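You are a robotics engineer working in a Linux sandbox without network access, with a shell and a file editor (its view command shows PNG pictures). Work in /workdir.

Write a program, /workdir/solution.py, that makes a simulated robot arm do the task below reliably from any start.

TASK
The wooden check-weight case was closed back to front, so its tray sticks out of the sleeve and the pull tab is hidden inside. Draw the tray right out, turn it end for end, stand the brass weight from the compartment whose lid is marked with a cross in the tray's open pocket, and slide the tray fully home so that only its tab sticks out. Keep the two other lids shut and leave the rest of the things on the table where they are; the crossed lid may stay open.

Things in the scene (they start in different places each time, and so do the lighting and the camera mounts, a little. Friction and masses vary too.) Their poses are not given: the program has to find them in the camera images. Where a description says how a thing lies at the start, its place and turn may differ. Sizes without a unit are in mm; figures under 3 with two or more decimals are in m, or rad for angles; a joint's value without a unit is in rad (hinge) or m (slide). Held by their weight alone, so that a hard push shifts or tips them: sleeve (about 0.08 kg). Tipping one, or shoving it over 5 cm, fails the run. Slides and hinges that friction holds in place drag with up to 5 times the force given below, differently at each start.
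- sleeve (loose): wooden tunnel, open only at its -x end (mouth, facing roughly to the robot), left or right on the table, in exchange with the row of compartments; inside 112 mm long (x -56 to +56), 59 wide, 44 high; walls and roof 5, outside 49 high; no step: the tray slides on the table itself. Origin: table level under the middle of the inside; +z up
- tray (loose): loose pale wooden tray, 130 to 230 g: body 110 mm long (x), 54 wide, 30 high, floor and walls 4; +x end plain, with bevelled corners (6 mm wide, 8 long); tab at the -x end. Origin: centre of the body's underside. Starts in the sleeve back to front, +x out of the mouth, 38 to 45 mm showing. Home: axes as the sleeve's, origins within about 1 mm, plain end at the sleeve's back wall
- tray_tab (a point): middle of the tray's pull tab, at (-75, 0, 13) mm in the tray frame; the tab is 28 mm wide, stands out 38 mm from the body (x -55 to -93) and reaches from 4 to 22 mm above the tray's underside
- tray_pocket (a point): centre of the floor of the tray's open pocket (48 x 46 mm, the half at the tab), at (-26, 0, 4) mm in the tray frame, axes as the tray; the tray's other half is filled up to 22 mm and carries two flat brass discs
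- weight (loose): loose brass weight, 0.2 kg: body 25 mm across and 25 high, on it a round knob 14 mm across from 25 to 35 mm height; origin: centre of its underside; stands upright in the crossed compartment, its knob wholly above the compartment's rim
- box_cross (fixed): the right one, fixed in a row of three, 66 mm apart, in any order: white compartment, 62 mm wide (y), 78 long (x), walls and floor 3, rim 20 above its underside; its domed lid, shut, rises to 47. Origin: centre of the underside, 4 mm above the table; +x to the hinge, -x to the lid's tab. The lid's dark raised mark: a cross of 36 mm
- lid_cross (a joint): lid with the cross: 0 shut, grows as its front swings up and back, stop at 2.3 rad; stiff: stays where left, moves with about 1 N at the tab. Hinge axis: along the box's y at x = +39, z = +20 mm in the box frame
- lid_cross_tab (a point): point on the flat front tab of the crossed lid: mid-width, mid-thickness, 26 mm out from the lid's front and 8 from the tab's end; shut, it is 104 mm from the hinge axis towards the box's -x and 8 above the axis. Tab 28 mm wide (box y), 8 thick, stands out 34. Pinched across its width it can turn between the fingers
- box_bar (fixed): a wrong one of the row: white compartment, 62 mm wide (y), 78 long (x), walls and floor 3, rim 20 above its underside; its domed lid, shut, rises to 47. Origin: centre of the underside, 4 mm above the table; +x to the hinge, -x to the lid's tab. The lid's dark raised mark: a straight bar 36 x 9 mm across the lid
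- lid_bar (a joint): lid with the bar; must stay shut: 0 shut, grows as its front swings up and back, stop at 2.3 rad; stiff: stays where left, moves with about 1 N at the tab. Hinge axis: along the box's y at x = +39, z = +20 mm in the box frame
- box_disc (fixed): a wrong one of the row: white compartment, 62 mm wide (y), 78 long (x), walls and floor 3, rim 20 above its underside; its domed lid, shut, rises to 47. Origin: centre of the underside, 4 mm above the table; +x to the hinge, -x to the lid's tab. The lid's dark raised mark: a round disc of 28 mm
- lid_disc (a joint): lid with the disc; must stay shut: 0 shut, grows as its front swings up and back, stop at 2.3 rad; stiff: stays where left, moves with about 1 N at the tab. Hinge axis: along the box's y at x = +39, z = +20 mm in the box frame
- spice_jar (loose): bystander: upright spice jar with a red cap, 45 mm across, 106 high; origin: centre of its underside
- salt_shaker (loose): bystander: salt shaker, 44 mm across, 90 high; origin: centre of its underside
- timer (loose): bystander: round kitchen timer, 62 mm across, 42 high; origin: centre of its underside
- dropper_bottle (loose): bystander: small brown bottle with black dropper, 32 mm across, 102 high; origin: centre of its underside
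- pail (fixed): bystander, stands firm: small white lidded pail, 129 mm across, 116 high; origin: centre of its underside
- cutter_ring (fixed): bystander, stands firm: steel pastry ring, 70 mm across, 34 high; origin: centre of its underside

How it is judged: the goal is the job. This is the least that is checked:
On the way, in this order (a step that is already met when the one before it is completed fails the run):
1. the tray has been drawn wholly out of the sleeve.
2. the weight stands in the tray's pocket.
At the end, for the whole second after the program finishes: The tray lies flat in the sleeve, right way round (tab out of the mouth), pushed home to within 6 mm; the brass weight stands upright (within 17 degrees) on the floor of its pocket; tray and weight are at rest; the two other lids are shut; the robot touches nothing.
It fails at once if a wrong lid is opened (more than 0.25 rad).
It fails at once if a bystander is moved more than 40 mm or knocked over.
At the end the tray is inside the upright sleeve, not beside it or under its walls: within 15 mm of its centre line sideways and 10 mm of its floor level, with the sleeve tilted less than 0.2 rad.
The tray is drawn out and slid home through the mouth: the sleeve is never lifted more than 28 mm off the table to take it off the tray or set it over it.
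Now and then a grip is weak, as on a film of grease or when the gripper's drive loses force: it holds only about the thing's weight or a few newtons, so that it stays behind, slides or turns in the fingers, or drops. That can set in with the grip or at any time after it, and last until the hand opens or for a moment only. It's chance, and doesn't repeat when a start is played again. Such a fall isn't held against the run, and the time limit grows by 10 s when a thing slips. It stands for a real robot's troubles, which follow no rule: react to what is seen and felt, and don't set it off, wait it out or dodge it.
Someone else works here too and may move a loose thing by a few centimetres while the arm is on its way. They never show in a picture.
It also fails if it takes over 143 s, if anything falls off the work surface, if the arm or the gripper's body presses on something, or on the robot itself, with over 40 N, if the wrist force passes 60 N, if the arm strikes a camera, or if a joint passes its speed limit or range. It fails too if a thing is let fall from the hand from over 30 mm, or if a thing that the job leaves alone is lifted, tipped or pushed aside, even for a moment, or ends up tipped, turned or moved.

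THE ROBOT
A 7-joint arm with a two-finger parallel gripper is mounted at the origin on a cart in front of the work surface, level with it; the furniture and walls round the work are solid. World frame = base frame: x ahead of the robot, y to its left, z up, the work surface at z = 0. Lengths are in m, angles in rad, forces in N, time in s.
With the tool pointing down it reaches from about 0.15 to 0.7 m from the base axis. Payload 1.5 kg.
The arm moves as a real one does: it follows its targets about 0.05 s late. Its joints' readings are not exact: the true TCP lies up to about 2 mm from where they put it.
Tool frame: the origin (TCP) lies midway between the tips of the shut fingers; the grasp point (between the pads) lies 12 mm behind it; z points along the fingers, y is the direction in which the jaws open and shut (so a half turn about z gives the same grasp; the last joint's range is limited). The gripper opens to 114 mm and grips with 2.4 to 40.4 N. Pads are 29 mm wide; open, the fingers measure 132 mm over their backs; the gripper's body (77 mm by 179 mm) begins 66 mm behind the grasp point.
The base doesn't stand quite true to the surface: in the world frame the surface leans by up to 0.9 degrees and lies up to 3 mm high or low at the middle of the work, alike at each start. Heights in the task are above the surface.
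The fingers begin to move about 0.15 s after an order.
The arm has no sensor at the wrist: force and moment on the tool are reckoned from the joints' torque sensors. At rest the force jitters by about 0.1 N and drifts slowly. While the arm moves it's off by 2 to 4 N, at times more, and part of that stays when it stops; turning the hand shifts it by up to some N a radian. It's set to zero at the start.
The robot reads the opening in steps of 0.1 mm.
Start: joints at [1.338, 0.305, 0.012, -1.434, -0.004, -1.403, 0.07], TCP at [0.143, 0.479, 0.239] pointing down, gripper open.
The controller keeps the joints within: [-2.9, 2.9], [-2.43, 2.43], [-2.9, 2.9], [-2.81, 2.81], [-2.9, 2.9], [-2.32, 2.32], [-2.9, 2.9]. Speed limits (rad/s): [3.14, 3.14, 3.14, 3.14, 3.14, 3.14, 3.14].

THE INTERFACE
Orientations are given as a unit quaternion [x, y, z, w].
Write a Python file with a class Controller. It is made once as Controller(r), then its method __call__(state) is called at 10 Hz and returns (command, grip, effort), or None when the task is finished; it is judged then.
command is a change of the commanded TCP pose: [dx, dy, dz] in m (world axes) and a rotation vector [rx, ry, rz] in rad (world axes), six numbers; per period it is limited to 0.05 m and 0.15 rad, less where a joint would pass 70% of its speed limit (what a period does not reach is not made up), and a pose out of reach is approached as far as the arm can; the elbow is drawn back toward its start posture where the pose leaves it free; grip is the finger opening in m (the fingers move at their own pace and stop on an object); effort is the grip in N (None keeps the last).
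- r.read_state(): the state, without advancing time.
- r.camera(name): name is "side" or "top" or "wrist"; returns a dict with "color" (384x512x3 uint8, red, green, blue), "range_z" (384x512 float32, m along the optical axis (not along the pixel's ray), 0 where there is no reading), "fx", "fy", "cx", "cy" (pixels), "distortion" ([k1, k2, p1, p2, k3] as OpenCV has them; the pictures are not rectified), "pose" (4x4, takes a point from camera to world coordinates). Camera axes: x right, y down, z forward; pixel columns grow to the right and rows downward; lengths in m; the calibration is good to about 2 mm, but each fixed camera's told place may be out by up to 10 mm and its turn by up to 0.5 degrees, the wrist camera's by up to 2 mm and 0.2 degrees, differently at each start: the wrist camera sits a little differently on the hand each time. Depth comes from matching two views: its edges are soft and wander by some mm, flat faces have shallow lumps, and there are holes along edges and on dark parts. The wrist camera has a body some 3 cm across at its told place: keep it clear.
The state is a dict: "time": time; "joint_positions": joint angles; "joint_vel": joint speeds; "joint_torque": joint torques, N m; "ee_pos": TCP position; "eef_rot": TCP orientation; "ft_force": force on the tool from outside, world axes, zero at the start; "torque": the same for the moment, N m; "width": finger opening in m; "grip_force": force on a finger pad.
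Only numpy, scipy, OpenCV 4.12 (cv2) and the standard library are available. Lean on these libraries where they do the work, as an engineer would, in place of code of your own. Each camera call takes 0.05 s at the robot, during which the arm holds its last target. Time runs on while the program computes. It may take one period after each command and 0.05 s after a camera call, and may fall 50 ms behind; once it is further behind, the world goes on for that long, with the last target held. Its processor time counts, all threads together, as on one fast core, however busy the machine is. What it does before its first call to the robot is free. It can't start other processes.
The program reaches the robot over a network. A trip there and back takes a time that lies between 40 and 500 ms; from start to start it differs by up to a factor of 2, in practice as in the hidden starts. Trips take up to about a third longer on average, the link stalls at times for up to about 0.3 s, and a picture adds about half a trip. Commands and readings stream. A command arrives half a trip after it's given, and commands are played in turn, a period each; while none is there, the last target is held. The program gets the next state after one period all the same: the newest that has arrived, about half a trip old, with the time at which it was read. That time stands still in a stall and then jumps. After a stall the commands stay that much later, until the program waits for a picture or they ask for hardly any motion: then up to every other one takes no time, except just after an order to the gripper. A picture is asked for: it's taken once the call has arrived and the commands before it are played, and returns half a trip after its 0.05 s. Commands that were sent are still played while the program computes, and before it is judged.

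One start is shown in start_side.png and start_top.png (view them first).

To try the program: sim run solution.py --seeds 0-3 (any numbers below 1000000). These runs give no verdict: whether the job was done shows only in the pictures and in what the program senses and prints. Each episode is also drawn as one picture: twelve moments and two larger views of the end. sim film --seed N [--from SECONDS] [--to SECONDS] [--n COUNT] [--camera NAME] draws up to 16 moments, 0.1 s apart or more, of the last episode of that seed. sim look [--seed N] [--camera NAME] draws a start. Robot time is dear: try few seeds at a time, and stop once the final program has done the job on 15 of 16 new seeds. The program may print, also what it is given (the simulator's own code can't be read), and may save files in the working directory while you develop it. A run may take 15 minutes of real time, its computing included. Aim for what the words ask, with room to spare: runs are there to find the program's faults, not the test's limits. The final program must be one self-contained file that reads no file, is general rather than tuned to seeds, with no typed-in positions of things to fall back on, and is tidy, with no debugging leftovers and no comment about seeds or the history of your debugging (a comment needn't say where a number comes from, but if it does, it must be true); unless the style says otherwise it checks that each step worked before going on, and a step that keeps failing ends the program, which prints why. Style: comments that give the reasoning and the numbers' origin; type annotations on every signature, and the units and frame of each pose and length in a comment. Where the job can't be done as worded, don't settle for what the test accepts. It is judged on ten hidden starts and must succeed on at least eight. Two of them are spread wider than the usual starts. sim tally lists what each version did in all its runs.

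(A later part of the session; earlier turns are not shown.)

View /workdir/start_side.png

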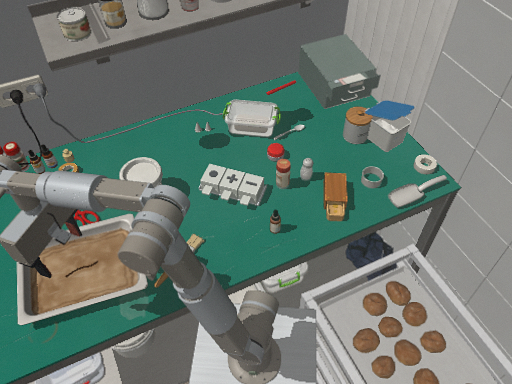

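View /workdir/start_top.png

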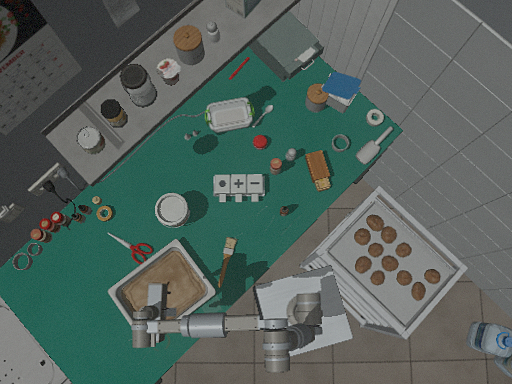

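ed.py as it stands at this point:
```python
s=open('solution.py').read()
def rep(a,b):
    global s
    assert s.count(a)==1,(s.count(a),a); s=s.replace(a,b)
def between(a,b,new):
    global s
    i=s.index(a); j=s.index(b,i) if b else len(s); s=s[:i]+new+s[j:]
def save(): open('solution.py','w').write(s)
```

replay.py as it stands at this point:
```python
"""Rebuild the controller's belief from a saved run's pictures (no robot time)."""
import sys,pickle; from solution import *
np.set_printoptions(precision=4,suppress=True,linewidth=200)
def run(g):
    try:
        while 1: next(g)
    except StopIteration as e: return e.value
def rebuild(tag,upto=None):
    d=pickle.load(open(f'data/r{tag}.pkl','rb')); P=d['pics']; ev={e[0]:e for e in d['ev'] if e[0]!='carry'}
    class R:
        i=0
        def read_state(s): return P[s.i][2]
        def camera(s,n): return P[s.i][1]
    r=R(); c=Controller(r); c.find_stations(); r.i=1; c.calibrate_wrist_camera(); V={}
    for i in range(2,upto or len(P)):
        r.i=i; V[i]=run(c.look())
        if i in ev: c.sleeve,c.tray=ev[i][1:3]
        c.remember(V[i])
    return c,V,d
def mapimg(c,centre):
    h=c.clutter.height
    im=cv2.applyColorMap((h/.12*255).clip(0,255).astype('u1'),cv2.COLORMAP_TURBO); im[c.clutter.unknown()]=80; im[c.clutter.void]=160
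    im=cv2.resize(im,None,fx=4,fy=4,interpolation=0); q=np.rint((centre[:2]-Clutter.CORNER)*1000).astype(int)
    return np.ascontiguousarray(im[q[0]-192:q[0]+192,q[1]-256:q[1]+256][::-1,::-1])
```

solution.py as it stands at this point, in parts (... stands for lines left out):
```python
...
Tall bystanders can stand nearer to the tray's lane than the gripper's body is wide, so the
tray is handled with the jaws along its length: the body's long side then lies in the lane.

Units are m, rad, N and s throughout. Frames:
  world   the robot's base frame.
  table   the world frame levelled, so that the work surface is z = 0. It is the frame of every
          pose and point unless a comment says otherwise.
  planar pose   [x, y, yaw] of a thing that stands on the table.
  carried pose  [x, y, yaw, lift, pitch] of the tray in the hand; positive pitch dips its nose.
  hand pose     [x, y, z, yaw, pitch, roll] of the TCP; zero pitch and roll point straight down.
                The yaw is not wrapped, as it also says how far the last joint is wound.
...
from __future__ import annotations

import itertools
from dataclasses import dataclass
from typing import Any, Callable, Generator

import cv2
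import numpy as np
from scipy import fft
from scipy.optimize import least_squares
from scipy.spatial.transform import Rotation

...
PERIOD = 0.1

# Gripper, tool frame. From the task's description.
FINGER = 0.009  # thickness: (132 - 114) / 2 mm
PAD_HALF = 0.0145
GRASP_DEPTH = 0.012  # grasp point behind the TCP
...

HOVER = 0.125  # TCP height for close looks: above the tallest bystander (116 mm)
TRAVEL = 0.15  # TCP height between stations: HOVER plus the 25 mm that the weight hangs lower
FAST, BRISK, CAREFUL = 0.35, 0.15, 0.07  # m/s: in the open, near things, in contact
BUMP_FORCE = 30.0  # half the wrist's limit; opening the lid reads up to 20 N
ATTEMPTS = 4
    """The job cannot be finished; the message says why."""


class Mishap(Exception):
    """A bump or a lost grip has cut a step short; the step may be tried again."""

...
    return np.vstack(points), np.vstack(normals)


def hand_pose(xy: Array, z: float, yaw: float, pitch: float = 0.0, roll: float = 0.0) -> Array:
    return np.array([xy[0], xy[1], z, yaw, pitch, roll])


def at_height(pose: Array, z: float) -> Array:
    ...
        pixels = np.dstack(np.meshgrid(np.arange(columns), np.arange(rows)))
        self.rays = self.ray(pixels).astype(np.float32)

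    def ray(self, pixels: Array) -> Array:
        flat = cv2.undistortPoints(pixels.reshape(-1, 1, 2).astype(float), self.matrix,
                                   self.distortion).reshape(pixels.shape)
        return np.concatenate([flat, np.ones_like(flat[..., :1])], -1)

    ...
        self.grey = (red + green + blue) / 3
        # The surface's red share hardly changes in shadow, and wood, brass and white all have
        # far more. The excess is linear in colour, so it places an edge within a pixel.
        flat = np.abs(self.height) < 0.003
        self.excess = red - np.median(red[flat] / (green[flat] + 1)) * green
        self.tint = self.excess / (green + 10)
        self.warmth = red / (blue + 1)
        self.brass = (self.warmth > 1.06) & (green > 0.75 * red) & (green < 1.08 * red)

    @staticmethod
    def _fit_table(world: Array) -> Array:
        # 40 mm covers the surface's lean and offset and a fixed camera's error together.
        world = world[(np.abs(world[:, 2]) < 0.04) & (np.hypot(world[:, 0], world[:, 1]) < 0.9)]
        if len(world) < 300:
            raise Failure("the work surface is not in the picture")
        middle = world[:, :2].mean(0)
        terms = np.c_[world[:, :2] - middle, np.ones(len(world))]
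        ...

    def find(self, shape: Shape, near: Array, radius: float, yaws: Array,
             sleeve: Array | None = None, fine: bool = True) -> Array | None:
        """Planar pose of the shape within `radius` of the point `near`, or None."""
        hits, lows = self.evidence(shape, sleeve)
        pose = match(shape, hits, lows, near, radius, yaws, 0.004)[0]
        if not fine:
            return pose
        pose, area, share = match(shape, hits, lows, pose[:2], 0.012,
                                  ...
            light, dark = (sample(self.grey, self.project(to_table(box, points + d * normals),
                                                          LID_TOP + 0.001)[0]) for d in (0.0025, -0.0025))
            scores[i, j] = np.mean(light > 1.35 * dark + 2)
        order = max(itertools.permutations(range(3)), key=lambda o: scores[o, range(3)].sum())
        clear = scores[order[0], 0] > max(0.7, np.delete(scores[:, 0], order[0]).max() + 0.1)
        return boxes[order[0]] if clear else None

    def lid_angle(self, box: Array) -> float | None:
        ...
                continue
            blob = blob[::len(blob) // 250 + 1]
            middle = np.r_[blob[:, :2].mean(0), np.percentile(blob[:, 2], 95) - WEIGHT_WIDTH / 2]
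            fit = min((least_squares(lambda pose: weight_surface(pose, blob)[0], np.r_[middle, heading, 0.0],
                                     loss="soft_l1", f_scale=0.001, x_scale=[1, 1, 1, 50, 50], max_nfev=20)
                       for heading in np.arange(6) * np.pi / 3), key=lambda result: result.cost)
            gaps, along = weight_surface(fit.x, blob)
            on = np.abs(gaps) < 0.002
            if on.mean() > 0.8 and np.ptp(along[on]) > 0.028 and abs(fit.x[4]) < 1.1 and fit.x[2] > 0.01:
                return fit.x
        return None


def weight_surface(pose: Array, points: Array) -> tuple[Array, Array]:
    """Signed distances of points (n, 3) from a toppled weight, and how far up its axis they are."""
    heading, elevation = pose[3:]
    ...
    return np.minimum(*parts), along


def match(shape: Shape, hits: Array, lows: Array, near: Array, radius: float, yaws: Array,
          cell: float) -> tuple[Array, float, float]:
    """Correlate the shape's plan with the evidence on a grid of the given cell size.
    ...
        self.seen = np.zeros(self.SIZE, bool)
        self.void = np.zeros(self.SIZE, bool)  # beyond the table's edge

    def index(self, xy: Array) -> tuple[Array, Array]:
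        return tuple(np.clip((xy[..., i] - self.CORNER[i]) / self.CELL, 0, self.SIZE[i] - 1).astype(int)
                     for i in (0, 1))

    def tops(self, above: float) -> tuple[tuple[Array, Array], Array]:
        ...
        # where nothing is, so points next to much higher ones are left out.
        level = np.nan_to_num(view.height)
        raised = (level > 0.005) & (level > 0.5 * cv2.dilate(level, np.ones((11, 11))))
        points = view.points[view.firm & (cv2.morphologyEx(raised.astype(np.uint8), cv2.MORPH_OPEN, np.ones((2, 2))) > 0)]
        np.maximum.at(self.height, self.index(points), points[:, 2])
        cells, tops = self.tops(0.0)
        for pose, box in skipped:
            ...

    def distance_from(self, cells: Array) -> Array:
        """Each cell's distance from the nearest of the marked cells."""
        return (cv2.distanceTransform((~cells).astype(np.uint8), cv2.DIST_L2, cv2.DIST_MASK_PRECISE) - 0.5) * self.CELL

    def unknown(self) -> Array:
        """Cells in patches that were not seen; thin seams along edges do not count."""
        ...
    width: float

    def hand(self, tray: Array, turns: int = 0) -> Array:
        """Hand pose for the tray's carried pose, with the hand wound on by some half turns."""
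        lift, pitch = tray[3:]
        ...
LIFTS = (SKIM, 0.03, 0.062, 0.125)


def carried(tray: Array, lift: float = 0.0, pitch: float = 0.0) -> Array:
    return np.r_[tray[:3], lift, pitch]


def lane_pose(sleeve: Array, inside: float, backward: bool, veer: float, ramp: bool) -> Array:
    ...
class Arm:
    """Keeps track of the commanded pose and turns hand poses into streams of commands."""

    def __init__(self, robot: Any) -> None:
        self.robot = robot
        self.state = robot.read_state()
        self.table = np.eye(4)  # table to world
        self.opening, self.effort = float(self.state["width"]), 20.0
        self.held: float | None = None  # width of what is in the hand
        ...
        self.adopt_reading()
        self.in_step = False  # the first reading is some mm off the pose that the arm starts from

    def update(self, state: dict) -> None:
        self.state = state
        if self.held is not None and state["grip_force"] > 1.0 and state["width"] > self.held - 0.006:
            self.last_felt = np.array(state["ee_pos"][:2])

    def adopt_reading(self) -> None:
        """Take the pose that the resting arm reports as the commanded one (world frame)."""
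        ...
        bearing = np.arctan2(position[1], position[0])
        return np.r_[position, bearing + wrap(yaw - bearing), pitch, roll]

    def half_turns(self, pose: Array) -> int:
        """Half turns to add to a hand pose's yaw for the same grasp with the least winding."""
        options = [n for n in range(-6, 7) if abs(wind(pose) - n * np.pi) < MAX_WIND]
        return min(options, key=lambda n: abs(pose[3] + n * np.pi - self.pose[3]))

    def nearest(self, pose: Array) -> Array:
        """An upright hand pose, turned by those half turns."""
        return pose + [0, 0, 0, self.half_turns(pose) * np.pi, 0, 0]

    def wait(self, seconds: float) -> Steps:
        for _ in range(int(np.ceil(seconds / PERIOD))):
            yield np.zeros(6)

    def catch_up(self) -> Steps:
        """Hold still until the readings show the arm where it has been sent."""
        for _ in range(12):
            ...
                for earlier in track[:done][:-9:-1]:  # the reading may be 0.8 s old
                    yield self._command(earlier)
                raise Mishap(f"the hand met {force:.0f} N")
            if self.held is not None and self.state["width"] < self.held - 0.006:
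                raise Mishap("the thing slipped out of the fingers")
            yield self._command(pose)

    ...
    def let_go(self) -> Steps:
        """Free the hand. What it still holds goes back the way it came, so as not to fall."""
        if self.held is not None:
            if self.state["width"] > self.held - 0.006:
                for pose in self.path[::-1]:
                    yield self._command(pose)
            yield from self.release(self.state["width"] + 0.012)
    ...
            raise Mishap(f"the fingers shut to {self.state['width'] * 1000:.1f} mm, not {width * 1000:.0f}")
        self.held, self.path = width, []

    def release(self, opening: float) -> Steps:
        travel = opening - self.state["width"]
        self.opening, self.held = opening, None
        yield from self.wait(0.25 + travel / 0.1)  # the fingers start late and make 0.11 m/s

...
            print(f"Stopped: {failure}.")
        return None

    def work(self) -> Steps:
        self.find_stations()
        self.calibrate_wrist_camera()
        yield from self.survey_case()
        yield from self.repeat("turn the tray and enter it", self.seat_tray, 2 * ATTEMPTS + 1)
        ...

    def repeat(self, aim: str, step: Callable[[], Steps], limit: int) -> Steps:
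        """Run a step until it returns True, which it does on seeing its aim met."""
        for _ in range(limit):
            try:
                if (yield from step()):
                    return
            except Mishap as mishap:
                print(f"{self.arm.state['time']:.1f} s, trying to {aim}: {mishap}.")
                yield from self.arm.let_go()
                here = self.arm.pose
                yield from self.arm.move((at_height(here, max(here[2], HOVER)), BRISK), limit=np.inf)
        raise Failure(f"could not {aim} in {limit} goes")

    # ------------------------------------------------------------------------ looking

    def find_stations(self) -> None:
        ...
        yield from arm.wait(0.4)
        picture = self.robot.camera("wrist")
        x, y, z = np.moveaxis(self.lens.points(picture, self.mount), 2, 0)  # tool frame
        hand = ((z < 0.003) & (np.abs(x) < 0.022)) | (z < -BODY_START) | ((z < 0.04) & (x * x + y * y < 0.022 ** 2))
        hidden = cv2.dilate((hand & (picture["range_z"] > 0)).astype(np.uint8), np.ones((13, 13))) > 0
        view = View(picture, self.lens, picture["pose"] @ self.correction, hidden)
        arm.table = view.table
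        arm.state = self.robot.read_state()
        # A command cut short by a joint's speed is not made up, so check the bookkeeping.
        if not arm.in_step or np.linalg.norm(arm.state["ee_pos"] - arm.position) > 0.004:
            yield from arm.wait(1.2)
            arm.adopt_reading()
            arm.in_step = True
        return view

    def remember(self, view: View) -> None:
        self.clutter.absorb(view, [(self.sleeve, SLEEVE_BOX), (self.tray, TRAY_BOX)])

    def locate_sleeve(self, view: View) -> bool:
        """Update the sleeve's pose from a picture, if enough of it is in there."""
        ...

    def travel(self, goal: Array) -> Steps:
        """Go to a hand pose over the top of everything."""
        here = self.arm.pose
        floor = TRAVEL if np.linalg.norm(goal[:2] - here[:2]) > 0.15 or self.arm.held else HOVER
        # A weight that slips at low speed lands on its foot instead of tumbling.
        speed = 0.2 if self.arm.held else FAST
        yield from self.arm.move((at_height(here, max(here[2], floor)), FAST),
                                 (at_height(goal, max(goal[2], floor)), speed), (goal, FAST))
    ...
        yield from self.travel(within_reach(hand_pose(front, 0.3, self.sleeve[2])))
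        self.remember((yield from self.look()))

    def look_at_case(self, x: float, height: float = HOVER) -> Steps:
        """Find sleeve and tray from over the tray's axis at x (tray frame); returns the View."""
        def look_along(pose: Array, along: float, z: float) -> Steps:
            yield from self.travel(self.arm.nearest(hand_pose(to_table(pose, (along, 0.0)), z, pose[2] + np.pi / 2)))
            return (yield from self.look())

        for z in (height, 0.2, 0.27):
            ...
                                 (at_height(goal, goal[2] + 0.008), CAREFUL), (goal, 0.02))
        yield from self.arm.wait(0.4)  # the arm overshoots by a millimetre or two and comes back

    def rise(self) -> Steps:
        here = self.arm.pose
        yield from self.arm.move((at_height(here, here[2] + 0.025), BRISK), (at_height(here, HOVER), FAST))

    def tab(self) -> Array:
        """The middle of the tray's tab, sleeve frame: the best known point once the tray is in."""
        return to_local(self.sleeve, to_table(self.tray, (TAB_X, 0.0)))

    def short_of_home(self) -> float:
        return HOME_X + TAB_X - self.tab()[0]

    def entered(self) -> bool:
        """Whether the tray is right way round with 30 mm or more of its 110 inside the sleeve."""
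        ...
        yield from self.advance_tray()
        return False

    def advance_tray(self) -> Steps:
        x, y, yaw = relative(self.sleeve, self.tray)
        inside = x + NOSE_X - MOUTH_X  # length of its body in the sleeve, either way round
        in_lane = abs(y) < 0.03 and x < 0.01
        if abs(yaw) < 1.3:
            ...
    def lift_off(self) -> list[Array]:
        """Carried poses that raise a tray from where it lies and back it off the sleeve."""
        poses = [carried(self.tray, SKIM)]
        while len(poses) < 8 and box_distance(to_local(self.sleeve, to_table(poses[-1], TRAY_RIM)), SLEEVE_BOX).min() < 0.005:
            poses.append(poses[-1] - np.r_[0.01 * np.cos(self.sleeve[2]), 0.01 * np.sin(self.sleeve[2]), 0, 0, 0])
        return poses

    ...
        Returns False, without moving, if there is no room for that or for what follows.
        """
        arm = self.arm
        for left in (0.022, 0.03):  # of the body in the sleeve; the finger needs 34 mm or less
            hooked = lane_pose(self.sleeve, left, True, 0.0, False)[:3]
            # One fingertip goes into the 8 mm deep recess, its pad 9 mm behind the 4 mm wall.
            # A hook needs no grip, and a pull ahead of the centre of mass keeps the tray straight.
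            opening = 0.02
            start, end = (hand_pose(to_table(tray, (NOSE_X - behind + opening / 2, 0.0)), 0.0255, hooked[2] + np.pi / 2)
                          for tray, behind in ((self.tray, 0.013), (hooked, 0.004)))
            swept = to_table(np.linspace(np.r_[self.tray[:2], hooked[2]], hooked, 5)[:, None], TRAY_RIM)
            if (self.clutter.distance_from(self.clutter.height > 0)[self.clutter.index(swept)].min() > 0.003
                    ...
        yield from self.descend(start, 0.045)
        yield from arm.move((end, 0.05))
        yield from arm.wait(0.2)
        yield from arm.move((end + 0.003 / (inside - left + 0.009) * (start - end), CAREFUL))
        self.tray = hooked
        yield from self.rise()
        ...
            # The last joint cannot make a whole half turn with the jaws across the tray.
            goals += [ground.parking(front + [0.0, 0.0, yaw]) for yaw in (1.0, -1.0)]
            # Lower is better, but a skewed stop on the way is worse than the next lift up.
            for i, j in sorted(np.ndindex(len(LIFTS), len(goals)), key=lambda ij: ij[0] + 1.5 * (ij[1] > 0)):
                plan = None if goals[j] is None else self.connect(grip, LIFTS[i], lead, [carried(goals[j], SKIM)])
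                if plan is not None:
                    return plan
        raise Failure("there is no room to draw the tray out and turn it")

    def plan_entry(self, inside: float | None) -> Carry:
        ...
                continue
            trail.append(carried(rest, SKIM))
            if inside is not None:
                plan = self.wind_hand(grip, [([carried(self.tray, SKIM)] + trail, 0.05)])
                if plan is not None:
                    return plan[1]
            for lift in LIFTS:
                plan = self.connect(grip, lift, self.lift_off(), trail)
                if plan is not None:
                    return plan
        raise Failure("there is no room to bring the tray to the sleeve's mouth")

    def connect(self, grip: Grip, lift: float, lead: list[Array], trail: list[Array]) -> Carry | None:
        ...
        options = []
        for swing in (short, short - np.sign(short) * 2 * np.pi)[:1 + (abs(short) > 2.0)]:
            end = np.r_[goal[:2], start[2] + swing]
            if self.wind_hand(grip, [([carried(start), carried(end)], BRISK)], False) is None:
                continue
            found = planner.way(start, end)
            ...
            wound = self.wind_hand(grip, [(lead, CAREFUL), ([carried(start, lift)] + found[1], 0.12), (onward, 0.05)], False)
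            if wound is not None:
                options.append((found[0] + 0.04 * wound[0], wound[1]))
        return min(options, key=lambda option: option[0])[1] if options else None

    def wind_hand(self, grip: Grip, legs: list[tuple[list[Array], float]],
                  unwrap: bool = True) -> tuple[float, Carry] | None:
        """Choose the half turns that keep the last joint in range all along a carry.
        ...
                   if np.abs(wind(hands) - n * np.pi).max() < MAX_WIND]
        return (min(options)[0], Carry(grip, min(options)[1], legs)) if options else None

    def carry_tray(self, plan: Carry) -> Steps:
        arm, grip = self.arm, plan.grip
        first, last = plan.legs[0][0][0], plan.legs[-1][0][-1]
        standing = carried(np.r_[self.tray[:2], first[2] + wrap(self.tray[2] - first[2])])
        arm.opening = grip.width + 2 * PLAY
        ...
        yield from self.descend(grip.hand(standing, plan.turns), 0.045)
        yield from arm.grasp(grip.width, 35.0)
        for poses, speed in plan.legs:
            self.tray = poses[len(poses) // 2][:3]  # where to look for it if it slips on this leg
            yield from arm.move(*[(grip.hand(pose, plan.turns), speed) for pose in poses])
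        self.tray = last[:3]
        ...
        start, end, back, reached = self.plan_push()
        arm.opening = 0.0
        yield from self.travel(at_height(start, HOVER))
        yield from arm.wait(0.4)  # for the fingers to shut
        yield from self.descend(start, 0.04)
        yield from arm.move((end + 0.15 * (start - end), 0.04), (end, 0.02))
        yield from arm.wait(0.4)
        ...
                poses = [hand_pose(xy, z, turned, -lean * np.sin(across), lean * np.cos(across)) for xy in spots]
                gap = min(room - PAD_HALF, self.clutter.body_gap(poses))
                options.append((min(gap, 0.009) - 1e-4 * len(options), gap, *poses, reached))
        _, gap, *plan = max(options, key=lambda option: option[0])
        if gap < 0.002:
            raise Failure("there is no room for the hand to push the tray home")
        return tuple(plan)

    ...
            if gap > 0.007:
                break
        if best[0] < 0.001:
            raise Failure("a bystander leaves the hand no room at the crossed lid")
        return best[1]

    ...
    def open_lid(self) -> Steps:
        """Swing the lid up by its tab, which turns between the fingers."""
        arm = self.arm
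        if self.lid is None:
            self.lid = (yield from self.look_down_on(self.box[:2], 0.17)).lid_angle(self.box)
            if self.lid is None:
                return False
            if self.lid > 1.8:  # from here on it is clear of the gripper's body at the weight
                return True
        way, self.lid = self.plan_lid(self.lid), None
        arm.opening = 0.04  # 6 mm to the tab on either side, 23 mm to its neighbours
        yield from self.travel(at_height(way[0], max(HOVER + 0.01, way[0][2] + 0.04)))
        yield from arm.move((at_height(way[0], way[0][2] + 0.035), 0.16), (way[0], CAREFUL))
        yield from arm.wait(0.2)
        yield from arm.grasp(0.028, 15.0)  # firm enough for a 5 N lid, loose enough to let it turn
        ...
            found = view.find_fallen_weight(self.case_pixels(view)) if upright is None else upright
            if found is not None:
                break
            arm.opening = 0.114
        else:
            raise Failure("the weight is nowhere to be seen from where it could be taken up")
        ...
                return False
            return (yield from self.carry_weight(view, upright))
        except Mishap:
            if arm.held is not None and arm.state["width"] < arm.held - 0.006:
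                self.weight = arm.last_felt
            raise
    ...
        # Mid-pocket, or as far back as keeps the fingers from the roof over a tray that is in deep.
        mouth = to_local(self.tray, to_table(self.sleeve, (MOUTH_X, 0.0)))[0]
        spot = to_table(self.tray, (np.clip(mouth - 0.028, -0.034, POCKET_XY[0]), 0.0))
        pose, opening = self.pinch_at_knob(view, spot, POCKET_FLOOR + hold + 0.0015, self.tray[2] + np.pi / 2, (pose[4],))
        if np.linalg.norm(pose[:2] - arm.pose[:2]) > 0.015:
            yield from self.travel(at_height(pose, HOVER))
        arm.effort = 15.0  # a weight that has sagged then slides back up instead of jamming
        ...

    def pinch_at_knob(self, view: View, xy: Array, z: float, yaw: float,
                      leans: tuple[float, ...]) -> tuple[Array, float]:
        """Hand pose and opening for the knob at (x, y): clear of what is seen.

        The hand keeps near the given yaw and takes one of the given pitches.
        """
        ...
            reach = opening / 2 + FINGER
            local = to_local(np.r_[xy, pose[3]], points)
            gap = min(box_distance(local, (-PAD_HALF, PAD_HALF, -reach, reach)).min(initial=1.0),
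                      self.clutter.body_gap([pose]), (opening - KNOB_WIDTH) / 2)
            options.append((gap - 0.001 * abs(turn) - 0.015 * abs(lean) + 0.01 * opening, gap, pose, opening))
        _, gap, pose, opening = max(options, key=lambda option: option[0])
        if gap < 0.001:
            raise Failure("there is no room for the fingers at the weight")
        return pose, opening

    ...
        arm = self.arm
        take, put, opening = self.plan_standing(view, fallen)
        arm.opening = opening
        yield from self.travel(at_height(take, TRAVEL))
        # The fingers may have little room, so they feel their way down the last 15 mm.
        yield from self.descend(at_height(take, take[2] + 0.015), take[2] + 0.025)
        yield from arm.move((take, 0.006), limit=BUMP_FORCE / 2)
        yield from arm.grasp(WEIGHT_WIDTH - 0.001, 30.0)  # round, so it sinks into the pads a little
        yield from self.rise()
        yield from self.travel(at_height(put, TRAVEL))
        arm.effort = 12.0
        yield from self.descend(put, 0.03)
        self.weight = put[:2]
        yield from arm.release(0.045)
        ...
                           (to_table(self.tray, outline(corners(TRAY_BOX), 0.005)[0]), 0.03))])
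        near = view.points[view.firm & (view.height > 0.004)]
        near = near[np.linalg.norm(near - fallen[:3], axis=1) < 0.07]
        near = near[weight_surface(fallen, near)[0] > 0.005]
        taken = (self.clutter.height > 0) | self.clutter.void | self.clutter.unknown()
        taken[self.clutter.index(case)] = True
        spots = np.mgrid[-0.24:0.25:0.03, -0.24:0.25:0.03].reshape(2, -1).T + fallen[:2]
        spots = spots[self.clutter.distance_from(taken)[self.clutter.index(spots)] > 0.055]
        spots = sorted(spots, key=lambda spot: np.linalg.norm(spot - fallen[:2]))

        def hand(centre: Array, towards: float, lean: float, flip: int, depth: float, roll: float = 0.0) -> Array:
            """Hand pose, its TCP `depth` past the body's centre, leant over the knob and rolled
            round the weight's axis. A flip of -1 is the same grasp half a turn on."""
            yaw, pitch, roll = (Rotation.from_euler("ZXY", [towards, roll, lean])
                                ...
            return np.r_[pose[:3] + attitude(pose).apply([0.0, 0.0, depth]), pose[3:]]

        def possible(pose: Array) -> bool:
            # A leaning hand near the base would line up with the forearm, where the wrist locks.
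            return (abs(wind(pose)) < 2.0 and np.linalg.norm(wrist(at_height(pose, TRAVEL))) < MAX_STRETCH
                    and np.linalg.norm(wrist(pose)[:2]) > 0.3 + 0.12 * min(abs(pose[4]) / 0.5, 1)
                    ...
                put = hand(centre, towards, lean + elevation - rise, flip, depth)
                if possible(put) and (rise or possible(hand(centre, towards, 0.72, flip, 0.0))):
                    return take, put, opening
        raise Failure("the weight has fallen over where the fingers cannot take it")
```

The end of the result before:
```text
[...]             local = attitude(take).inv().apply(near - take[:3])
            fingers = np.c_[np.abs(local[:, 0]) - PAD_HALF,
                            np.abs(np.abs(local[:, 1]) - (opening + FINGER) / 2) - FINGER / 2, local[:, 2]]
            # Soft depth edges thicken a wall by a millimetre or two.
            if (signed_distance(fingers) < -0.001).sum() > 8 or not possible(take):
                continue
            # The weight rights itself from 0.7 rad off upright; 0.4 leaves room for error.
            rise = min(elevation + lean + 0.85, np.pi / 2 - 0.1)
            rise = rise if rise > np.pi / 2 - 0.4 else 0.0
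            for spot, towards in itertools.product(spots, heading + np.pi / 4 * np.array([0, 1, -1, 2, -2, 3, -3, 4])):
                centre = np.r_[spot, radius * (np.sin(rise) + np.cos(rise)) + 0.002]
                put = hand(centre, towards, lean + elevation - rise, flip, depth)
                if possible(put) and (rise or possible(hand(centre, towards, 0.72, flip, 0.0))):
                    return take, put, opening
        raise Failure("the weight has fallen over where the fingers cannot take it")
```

```bash
cd /workdir; python3 - <<'E'
from ed import *
import ed,re
rep("from dataclasses import dataclass\n","from dataclasses import dataclass\nfrom operator import attrgetter, itemgetter\n")
ed.s=ed.s.replace("key=lambda option: option[0]","key=itemgetter(0)").replace("key=lambda result: result.cost",'key=attrgetter("cost")')
rep('''        order = max(itertools.permutations(range(3)), key=lambda o: scores[o, range(3)].sum())
        clear = scores[order[0], 0] > max(0.7, np.delete(scores[:, 0], order[0]).max() + 0.1)
        return boxes[order[0]] if clear else None''','''        # Each mark occurs once. A wrong lid must never be opened, so the cross has to stand out.
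        cross = linear_sum_assignment(scores.T, maximize=True)[1][0]
        clear = scores[cross, 0] > max(0.7, np.delete(scores[:, 0], cross).max() + 0.1)
        return boxes[cross] if clear else None''')
rep("import least_squares","import least_squares, linear_sum_assignment")
rep('''            fit = min((least_squares(lambda pose: weight_surface(pose, blob)[0], np.r_[middle, heading, 0.0],
                                     loss="soft_l1", f_scale=0.001, x_scale=[1, 1, 1, 50, 50], max_nfev=20)
''','''            fit = min((least_squares(weight_distance, np.r_[middle, heading, 0.0], args=(blob,), loss="soft_l1",
                                     f_scale=0.001, x_scale=[1, 1, 1, 50, 50], max_nfev=20)
''')
rep('''            gaps, along = weight_surface(fit.x, blob)
            on = np.abs(gaps) < 0.002
            if on.mean() > 0.8 and np.ptp(along[on]) > 0.028 and abs(fit.x[4]) < 1.1 and fit.x[2] > 0.01:
''','''            # Most points must lie on it, over most of its 35 mm, and it must not sink into the table.
            on = np.abs(fit.fun) < 0.002
            if (on.mean() > 0.8 and np.ptp(blob[on] @ weight_axis(fit.x)) > 0.028
                    and abs(fit.x[4]) < 1.1 and fit.x[2] > 0.01):
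''')
between("def weight_surface(","def match(",'''def weight_axis(fallen: Array) -> Array:
    """Unit vector from a toppled weight's foot to its knob."""
    heading, elevation = fallen[3:]
    return np.r_[np.cos(elevation) * np.array([np.cos(heading), np.sin(heading)]), np.sin(elevation)]


def weight_distance(fallen: Array, points: Array) -> Array:
    """Signed distances of points (n, 3) from the two cylinders of a toppled weight."""
    axis, offsets = weight_axis(fallen), points - fallen[:3]
    along, radial = offsets @ axis + WEIGHT_SHOULDER / 2, np.linalg.norm(np.cross(offsets, axis), axis=1)
    return np.minimum(*(signed_distance(np.c_[radial - width / 2, np.abs(along - top / 2) - top / 2])
                        for width, top in ((WEIGHT_WIDTH, WEIGHT_SHOULDER), (KNOB_WIDTH, WEIGHT_TOP))))


''')
rep("weight_surface(fallen, near)[0]","weight_distance(fallen, near)")
rep("        spots = sorted(spots, key=lambda spot: np.linalg.norm(spot - fallen[:2]))","        spots = spots[np.linalg.norm(spots - fallen[:2], axis=1).argsort()]")
rep('''        options = [n for n in range(-6, 7) if abs(wind(pose) - n * np.pi) < MAX_WIND]
        return min(options, key=lambda n: abs(pose[3] + n * np.pi - self.pose[3]))

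    def nearest(self, pose: Array) -> Array:
        """An upright hand pose, turned by those half turns."""
        return pose + [0, 0, 0, self.half_turns(pose) * np.pi, 0, 0]
''','''        yaw = self.pose[3]
        options = [(abs(poses[0, 3] + n * np.pi - yaw), n) for n in range(-6, 7)
                   if np.abs(wind(poses) - n * np.pi).max() < MAX_WIND]
        return min(options, default=None)

    def nearest(self, pose: Array) -> Array:
        """The hand pose with its yaw changed by those half turns."""
        return pose + [0, 0, 0, self.half_turns(pose[None])[1] * np.pi, 0, 0]
''')
rep('''    def half_turns(self, pose: Array) -> int:
        """Half turns to add to a hand pose's yaw for the same grasp with the least winding."""
''','''    def half_turns(self, poses: Array) -> tuple[float, int] | None:
        """Choose half turns to add to hand poses (n, 6) that keep the last joint in range.

        Returns the angle that the hand must turn through to get to the first of them, which is
        kept least, and the number of half turns; None if no number will do.
        """
''')
between("    def wind_hand(","    def carry_tray(",'''    def wind_hand(self, grip: Grip, poses: list[Array]) -> tuple[float, int] | None:
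        """Arm.half_turns for a run of the tray's carried poses."""
        return self.arm.half_turns(np.array([grip.hand(pose) for pose in poses]))

''')
rep('''                plan = self.wind_hand(grip, [([carried(self.tray, SKIM)] + trail, 0.05)])
                if plan is not None:
                    return plan[1]
''','''                yaw = trail[0][2] + wrap(self.tray[2] - trail[0][2])
                poses = [carried(np.r_[self.tray[:2], yaw], SKIM)] + trail
                wound = self.wind_hand(grip, poses)
                if wound is not None:
                    return Carry(grip, wound[1], [(poses, ENTERING)])
''')
between("            if self.wind_hand(grip, [([carried(start), carried(end)]","        return min(options, key=itemgetter(0))[1] if options",'''            found = self.wind_hand(grip, [carried(start), carried(end)]) and planner.way(start, end)
            if found is None:
                continue
            way = [carried(start, lift)] + found[1]
            onward = [pose + [0, 0, end[2] - goal[2], 0, 0] for pose in trail]
            wound = self.wind_hand(grip, lead + way + onward)
            if wound is not None:  # a half turn of the empty hand counts as 0.13 m of way
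                legs = [(lead, CAREFUL), (way, 0.12), (onward, ENTERING)]
                options.append((found[0] + 0.04 * wound[0], Carry(grip, wound[1], legs)))
''')
rep("FAST, BRISK, CAREFUL = 0.35, 0.15, 0.07  # m/s: in the open, near things, in contact","# Speeds, m/s: in the open, near things, in contact, into the sleeve's mouth.\nFAST, BRISK, CAREFUL, ENTERING = 0.35, 0.15, 0.07, 0.05")
rep('''            for i, j in sorted(np.ndindex(len(LIFTS), len(goals)), key=lambda ij: ij[0] + 1.5 * (ij[1] > 0)):
                plan = None if goals[j] is None else self.connect(grip, LIFTS[i], lead, [carried(goals[j], SKIM)])
''','''            ranked = [(i + 1.5 * (j > 0), lift, goal) for i, lift in enumerate(LIFTS)
                      for j, goal in enumerate(goals) if goal is not None]
            for _, lift, goal in sorted(ranked, key=itemgetter(0)):
                plan = self.connect(grip, lift, lead, [carried(goal, SKIM)])
''')
# slip test in one place
rep('''        if self.held is not None and state["grip_force"] > 1.0 and state["width"] > self.held - 0.006:
            self.last_felt = np.array(state["ee_pos"][:2])
''','''        if self.held is not None and not self.lost() and state["grip_force"] > 1.0:
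            self.last_felt = np.array(state["ee_pos"][:2])

    def lost(self) -> bool:
        """Whether the fingers have shut past what they held, further than a pad can give."""
        return self.held is not None and self.state["width"] < self.held - 0.006
''')
rep('''    def update(self, state: dict) -> None:
''','''    def update(self, state: dict) -> None:
        """Take in the newest reading."""
''')
rep('''            if self.held is not None and self.state["width"] < self.held - 0.006:
                raise''','''            if self.lost():
                raise''')
rep('''            if self.state["width"] > self.held - 0.006:
''','''            if not self.lost():
''')
rep('''if arm.held is not None and arm.state["width"] < arm.held - 0.006:''','if arm.lost():')
rep('''        self.robot = robot
        self.state = robot.read_state()
''','''        self.state = state
''')
rep("def __init__(self, robot: Any) -> None:","def __init__(self, state: dict) -> None:")
rep("Arm(r)","Arm(r.read_state())")
rep('''    def wait(self, seconds: float) -> Steps:
''','''    def wait(self, seconds: float) -> Steps:
        """Hold the commanded pose."""
''')
rep('''    def catch_up(''','''    def settle(self) -> Steps:
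        """Come fully to rest, the link's delay included, and put the commanded pose right."""
        yield from self.wait(1.2)
        self.adopt_reading()
        self.in_step = True

    def await_opening(self) -> Steps:
        """Hold still until the empty fingers are seen near the opening that they were given."""
        for _ in range(20):
            if self.held is not None or abs(self.state["width"] - self.opening) < 0.02:
                return  # they make the rest in 0.2 s, which is less than the reading's age
            yield np.zeros(6)

    def catch_up(''')
rep("they make the rest in 0.2 s, which is less than the reading's age","they make the rest in 0.2 s")
rep('''            yield from arm.wait(1.2)
            arm.adopt_reading()
            arm.in_step = True
''','''            yield from arm.settle()
''')
rep('''    def release(self, opening: float) -> Steps:
''','''    def release(self, opening: float) -> Steps:
        """Open the fingers and give them the time for it."""
''')
rep('''        here = self.arm.pose
        yield from self.arm.move((at_height(goal, min(here[2], HOVER)), FAST),''','''        yield from self.arm.await_opening()
        here = self.arm.pose
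        yield from self.arm.move((at_height(goal, min(here[2], HOVER)), FAST),''')
rep("        yield from arm.wait(0.4)  # for the fingers to shut\n","")
rep('''        yield from arm.move((at_height(way[0], way[0][2] + 0.035), 0.16)''','''        yield from arm.await_opening()
        yield from arm.move((at_height(way[0], way[0][2] + 0.035), 0.16)''')
rep('''        if self.lid is None:
            self.lid = (yield''','''        if self.lid is None:
            arm.opening = WIDE_OPEN  # the fingers would hide a half raised tab
            self.lid = (yield''')
rep("arm.opening = 0.114","arm.opening = WIDE_OPEN")
rep("FINGER = 0.009","WIDE_OPEN = 0.114\nFINGER = 0.009")
# cramped: look again
rep('''class Mishap(Exception):''','''class NoRoom(Failure):
    """The map leaves no room for a move. That is final only once it has been looked at afresh."""


class Mishap(Exception):''')
for m in ('"there is no room to draw','"there is no room to bring','"there is no room for the hand','"a bystander leaves','"there is no room for the fingers','"the weight has fallen over'):
    rep("raise Failure("+m,"raise NoRoom("+m)
between("        for _ in range(limit):\n            try:","    # ------------------------------------------------------------------------ looking",'''        looked_around = False
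        for _ in range(limit):
            try:
                if (yield from step()):
                    return
            except (Mishap, NoRoom) as trouble:
                if isinstance(trouble, NoRoom) and looked_around:
                    raise
                print(f"{self.arm.state['time']:.1f} s, trying to {aim}: {trouble}.")
                yield from self.arm.let_go()
                here = self.arm.pose
                yield from self.arm.move((at_height(here, max(here[2], TRAVEL)), BRISK), limit=np.inf)
                if isinstance(trouble, NoRoom):
                    looked_around = True
                    yield from self.look_around()
        raise Failure(f"could not {aim} in {limit} goes")

''')
rep('''    def look_at_case(''','''    def look_around(self) -> Steps:
        """See the hand's surroundings from two sides, which clears what is stale in the map."""
        here = self.arm.pose
        self.arm.opening = WIDE_OPEN
        bearing = np.arctan2(here[1], here[0])
        for side in (1, -1):
            xy = to_table(np.r_[here[:2], bearing], (-0.07, 0.07 * side))
            yield from self.travel(within_reach(hand_pose(xy, 0.26, bearing)))
            self.remember((yield from self.look()))

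    def look_at_case(''')
rep('''self.clutter.body_gap([pose]), (opening - KNOB_WIDTH) / 2)''','''self.clutter.body_gap([pose]), (opening - KNOB_WIDTH) / 2,
                      MAX_STRETCH + 0.015 - np.linalg.norm(wrist(at_height(pose, TRAVEL))))''')
rep("clear of what is seen.\n","clear of what is seen and within reach.\n")
rep('''        yield from self.travel(at_height(take, TRAVEL))
''','''        yield from self.travel(at_height(take, TRAVEL))
        yield from arm.settle()  # leaning this far may have met a joint's speed limit
''')
rep('''        yield from self.travel(at_height(put, TRAVEL))
''','''        yield from self.travel(at_height(put, TRAVEL))
        yield from arm.settle()
''')
rep("        # A weight that slips at low speed lands on its foot instead of tumbling.\n","        # Slower with the weight, which is then thrown less far if it slips.\n")
rep('''        floor = TRAVEL if np.linalg''','''        # Long moves go higher because their corners are rounded off by more.
        floor = TRAVEL if np.linalg''')
rep("            self.tray = poses[len(poses) // 2][:3]","            self.tray = poses[len(poses) // 2][:3]")
# docstrings and long lines
rep("roll: float = 0.0) -> Array:\n    return np.array([xy","roll: float = 0.0) -> Array:\n    \"\"\"A hand pose from its parts; only x and y are taken from `xy`.\"\"\"\n    return np.array([xy")
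rep("    def ray(self, pixels: Array) -> Array:\n","    def ray(self, pixels: Array) -> Array:\n        \"\"\"Camera-frame rays (..., 3) through pixels (..., 2).\"\"\"\n")
rep("    def _fit_table(world: Array) -> Array:\n","    def _fit_table(world: Array) -> Array:\n        \"\"\"The table to world transform (4x4) from world-frame points (n, 3).\"\"\"\n")
rep("    def index(self, xy: Array) -> tuple[Array, Array]:\n","    def index(self, xy: Array) -> tuple[Array, Array]:\n        \"\"\"The cells that hold points (..., 2 or more).\"\"\"\n")
rep("pitch: float = 0.0) -> Array:\n    return np.r_[tray","pitch: float = 0.0) -> Array:\n    \"\"\"The carried pose over a planar pose.\"\"\"\n    return np.r_[tray")
rep("    def work(self) -> Steps:\n","    def work(self) -> Steps:\n        \"\"\"The whole job. The limits count every move of a step and the look that confirms it.\"\"\"\n")
rep("    def remember(self, view: View) -> None:\n","    def remember(self, view: View) -> None:\n        \"\"\"Add a picture to the map.\"\"\"\n")
rep("    def rise(self) -> Steps:\n","    def rise(self) -> Steps:\n        \"\"\"Go straight up to HOVER, slowly while the fingers are beside something.\"\"\"\n")
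rep("    def short_of_home(self) -> float:\n","    def short_of_home(self) -> float:\n        \"\"\"How far the tray has still to go along the sleeve.\"\"\"\n")
rep("    def advance_tray(self) -> Steps:\n","    def advance_tray(self) -> Steps:\n        \"\"\"Hook the tray out, turn it or enter it, as its pose in the sleeve frame calls for.\"\"\"\n")
rep("    def carry_tray(self, plan: Carry) -> Steps:\n","    def carry_tray(self, plan: Carry) -> Steps:\n        \"\"\"Take the tray, move it as planned and set it down.\"\"\"\n")
rep("        def look_along(pose: Array, along: float, z: float) -> Steps:\n","        def look_along(pose: Array, along: float, z: float) -> Steps:\n            \"\"\"Look from over a planar pose's x axis, with the picture's long side along it.\"\"\"\n")
rep('''            yield from self.travel(self.arm.nearest(hand_pose(to_table(pose, (along, 0.0)), z, pose[2] + np.pi / 2)))
''','''            over = hand_pose(to_table(pose, (along, 0.0)), z, pose[2] + np.pi / 2)
            yield from self.travel(self.arm.nearest(over))
''')
rep("            # A leaning hand near the base would","            \"\"\"Whether the arm can take up a hand pose, with room round the gripper's body.\"\"\"\n            # A leaning hand near the base would")
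rep('''        points = view.points[view.firm & (cv2.morphologyEx(raised.astype(np.uint8), cv2.MORPH_OPEN, np.ones((2, 2))) > 0)]
''','''        raised = cv2.morphologyEx(raised.astype(np.uint8), cv2.MORPH_OPEN, np.ones((2, 2))) > 0
        points = view.points[view.firm & raised]
''')
rep('''        return (cv2.distanceTransform((~cells).astype(np.uint8), cv2.DIST_L2, cv2.DIST_MASK_PRECISE) - 0.5) * self.CELL
''','''        centres = cv2.distanceTransform((~cells).astype(np.uint8), cv2.DIST_L2, cv2.DIST_MASK_PRECISE)
        return (centres - 0.5) * self.CELL
''')
rep('''        while len(poses) < 8 and box_distance(to_local(self.sleeve, to_table(poses[-1], TRAY_RIM)), SLEEVE_BOX).min() < 0.005:
''','''        for _ in range(7):
            if box_distance(to_local(self.sleeve, to_table(poses[-1], TRAY_RIM)), SLEEVE_BOX).min() > 0.005:
                break
''')
rep('''            start, end = (hand_pose(to_table(tray, (NOSE_X - behind + opening / 2, 0.0)), 0.0255, hooked[2] + np.pi / 2)
''','''            start, end = (hand_pose(to_table(tray, (NOSE_X - behind + opening / 2, 0.0)), z, hooked[2] + np.pi / 2)
''')
rep("            opening = 0.02\n","")
rep('''        for left in (0.022, 0.03):''','''        opening, z = 0.02, 0.0255  # the tips are halfway between the block's top and the wall's
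        for left in (0.022, 0.03):''')
rep("the tips are halfway between","the tips are about halfway between")
rep("        yield from arm.move((end + 0.003 / (inside - left + 0.009) * (start - end), CAREFUL))","        yield from arm.move((end + 0.003 * (start - end) / np.linalg.norm(start - end), CAREFUL))  # unhook")
rep('''        pose, opening = self.pinch_at_knob(view, spot, POCKET_FLOOR + hold + 0.0015, self.tray[2] + np.pi / 2, (pose[4],))
''','''        z = POCKET_FLOOR + hold + 0.0015  # let go 1.5 mm up rather than press on the tray
        pose, opening = self.pinch_at_knob(view, spot, z, self.tray[2] + np.pi / 2, (pose[4],))
''')
rep('''        hand = ((z < 0.003) & (np.abs(x) < 0.022)) | (z < -BODY_START) | ((z < 0.04) & (x * x + y * y < 0.022 ** 2))
''','''        fingers, load = (z < 0.003) & (np.abs(x) < 0.022), (z < 0.04) & (x * x + y * y < 0.022 ** 2)
        hand = fingers | load | (z < -BODY_START)
''')
rep('''        flat = np.abs(self.height) < 0.003
''','''        flat = np.abs(self.height) < 0.003
''')
rep("        self.tint = self.excess / (green + 10)\n","        self.tint = self.excess / (green + 10)  # about 0 on the surface, 0.4 or more on those\n")
rep('''        """Planar pose of the shape within `radius` of the point `near`, or None."""''','''        """Planar pose of the shape within `radius` of the point `near`, or None.

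        `yaws` are the turns to try. Without `fine` it is the best match, unchecked, to 4 mm.
        """''')
rep('''  carried pose ''','''  carried pose ''')
rep('''Units are m, rad, N and s throughout. Frames:''','''Units are m, rad, N and s throughout, unless a comment names another. Frames and poses:''')
save()
E
awk 'length>118{print FILENAME":"FNR": "length}' solution.py; grep -n lambda solution.py; python3 - <<'E'
from replay import *
import glob,os,solution
def one(f):
    d=pickle.load(open(f,'rb')); P=d['pics']
    class R:
        i=0
        def read_state(s): return P[s.i][2]
        def camera(s,n): return P[s.i][1]
    r=R(); c=Controller(r); c.find_stations(); r.i=1; c.calibrate_wrist_camera()
    r.i=2; v=run(c.look()); c.locate_sleeve(v); c.locate_tray(v)
    def med(v,pose,box,lo,hi):
        m=(box_distance(to_local(pose,v.points),box)==0)&(v.height>lo)&(v.height<hi); return np.percentile(v.warmth[m],[10,90]).round(2),np.percentile(v.tint[m],10).round(2)
    out=[med(v,c.sleeve,SLEEVE_BOX,.045,.053),med(v,c.tray,TRAY_BOX,.019,.033)]
    for i in range(6,len(P)):
        if abs(P[i][2]['ee_pos'][2]-.215)<.03:
            r.i=i; v=run(c.look()); row=v.find(ROW,c.row,.06,c.row[2]+np.linspace(-.5,.5,11))
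            if row is None: continue
            S=[]; L=solution.linear_sum_assignment; solution.linear_sum_assignment=lambda s,maximize:(S.append(s),L(s,maximize=maximize))[1]
            b=v.crossed_box(row); solution.linear_sum_assignment=L
            out+=[med(v,row,(-.03,.03,-.09,.09),.048,.055),np.sort(S[0][0]).round(2),b is not None]; break
    print(os.path.basename(f),*out)
for f in sorted(glob.glob('data/r[2346]*.pkl'))[:26]:
    try: one(f)
    except Exception as e: print(f,repr(e))
E
```

```text
solution.py:1358: 119
solution.py:1575: 119
r2175620.pkl (array([2.01, 2.08]), np.float32(0.87)) (array([1.51, 1.89]), np.float32(0.6)) (array([0.93, 1.  ]), np.float32(0.43)) [0.09 0.5  1.  ] True
r2192857.pkl (array([1.9 , 1.94]), np.float32(0.82)) (array([1.45, 1.56]), np.float32(0.63)) (array([0.85, 0.96]), np.float32(0.41)) [0.14 0.5  1.  ] True
r2596106.pkl (array([2.04, 2.12]), np.float32(0.85)) (array([1.33, 1.7 ]), np.float32(0.53)) (array([0.91, 1.05]), np.float32(0.43)) [0.11 0.5  1.  ] True
r266844.pkl (array([1.9 , 1.94]), np.float32(0.82)) (array([1.46, 1.57]), np.float32(0.63)) (array([0.85, 0.96]), np.float32(0.41)) [0.19 0.52 1.  ] True
r2904978.pkl (array([2.05, 2.1 ]), np.float32(0.84)) (array([1.49, 1.63]), np.float32(0.57)) (array([0.91, 1.04]), np.float32(0.45)) [0.12 0.5  1.  ] True
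r3190988.pkl (array([2.09, 2.14]), np.float32(0.92)) (array([1.6 , 1.64]), np.float32(0.65)) (array([0.91, 0.99]), np.float32(0.44)) [0.11 0.5  1.  ] True
r3444491.pkl (array([2.02, 2.09]), np.float32(0.82)) (array([1.25, 1.54]), np.float32(0.5)) (array([0.89, 0.99]), np.float32(0.43)) [0.14 0.5  1.  ] True
r3563932.pkl (array([1.84, 1.96]), np.float32(0.73)) (array([1.32, 1.65]), np.float32(0.54)) (array([0.88, 0.99]), np.float32(0.38)) [0.12 0.52 1.  ] True
r3590600.pkl (array([1.99, 2.02]), np.float32(0.83)) (array([1.46, 1.58]), np.float32(0.6)) (array([0.84, 0.98]), np.float32(0.42)) [0.16 0.61 1.  ] True
r3603612.pkl (array([1.93, 1.98]), np.float32(0.84)) (array([1.45, 1.59]), np.float32(0.6)) (array([0.89, 0.99]), np.float32(0.42)) [0.09 0.5  1.  ] True
r3739856.pkl (array([1.91, 1.96]), np.float32(0.81)) (array([1.4, 1.7]), np.float32(0.6)) (array([0.85, 1.01]), np.float32(0.45)) [0.09 0.5  1.  ] True
r3871089.pkl (array([1.99, 2.05]), np.float32(0.8)) (array([1.54, 1.61]), np.float32(0.65)) (array([0.85, 1.  ]), np.float32(0.41)) [0.22 0.5  1.  ] True
r4190337.pkl (array([2.1 , 2.14]), np.float32(0.92)) (array([1.6 , 1.65]), np.float32(0.65)) (array([0.91, 0.99]), np.float32(0.44)) [0.16 0.5  1.  ] True
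r437912.pkl (array([1.9 , 1.94]), np.float32(0.82)) (array([1.46, 1.58]), np.float32(0.63))
r4645494.pkl (array([2.01, 2.09]), np.float32(0.81)) (array([1.26, 1.53]), np.float32(0.5)) (array([0.89, 1.  ]), np.float32(0.43)) [0.14 0.5  1.  ] True
r4965505.pkl (array([2.1 , 2.14]), np.float32(0.92)) (array([1.6 , 1.64]), np.float32(0.65)) (array([0.91, 0.99]), np.float32(0.44)) [0.12 0.5  1.  ] True
r6024716.pkl (array([1.97, 2.02]), np.float32(0.81)) (array([1.46, 1.49]), np.float32(0.6)) (array([0.86, 1.  ]), np.float32(0.43)) [0.14 0.5  1.  ] True
r6024732.pkl (array([2.01, 2.05]), np.float32(0.81)) (array([1.51, 1.63]), np.float32(0.59)) (array([0.96, 1.02]), np.float32(0.43)) [0.16 0.5  1.  ] True
r6042126.pkl (array([1.93, 1.99]), np.float32(0.79)) (array([1.49, 1.57]), np.float32(0.64)) (array([0.91, 0.98]), np.float32(0.44)) [0.14 0.5  1.  ] True
r6094629.pkl (array([1.99, 2.03]), np.float32(0.84)) (array([1.46, 1.62]), np.float32(0.6)) (array([0.9, 1. ]), np.float32(0.43)) [0.19 0.56 1.  ] True
r6333907.pkl (array([2.05, 2.11]), np.float32(0.86)) (array([1.35, 1.62]), np.float32(0.52)) (array([0.87, 1.  ]), np.float32(0.44)) [0.09 0.5  1.  ] True
r6341514.pkl (array([2.03, 2.07]), np.float32(0.86)) (array([1.46, 1.6 ]), np.float32(0.6)) (array([0.87, 1.  ]), np.float32(0.41)) [0.11 0.5  1.  ] True
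r6377443.pkl (array([2.03, 2.09]), np.float32(0.84)) (array([1.4 , 1.54]), np.float32(0.58)) (array([0.89, 1.  ]), np.float32(0.44)) [0.08 0.5  1.  ] True
r6393373.pkl (array([1.96, 2.  ]), np.float32(0.82)) (array([1.47, 1.58]), np.float32(0.6)) (array([0.88, 0.97]), np.float32(0.41)) [0.14 0.5  1.  ] True
r6710779.pkl (array([2.05, 2.11]), np.float32(0.86)) (array([1.35, 1.62]), np.float32(0.52)) (array([0.87, 1.  ]), np.float32(0.44)) [0.09 0.5  1.  ] True
r6760238.pkl (array([2.02, 2.07]), np.float32(0.86)) (array([1.47, 1.65]), np.float32(0.6)) (array([0.87, 1.  ]), np.float32(0.41)) [0.12 0.5  1.  ] True
```

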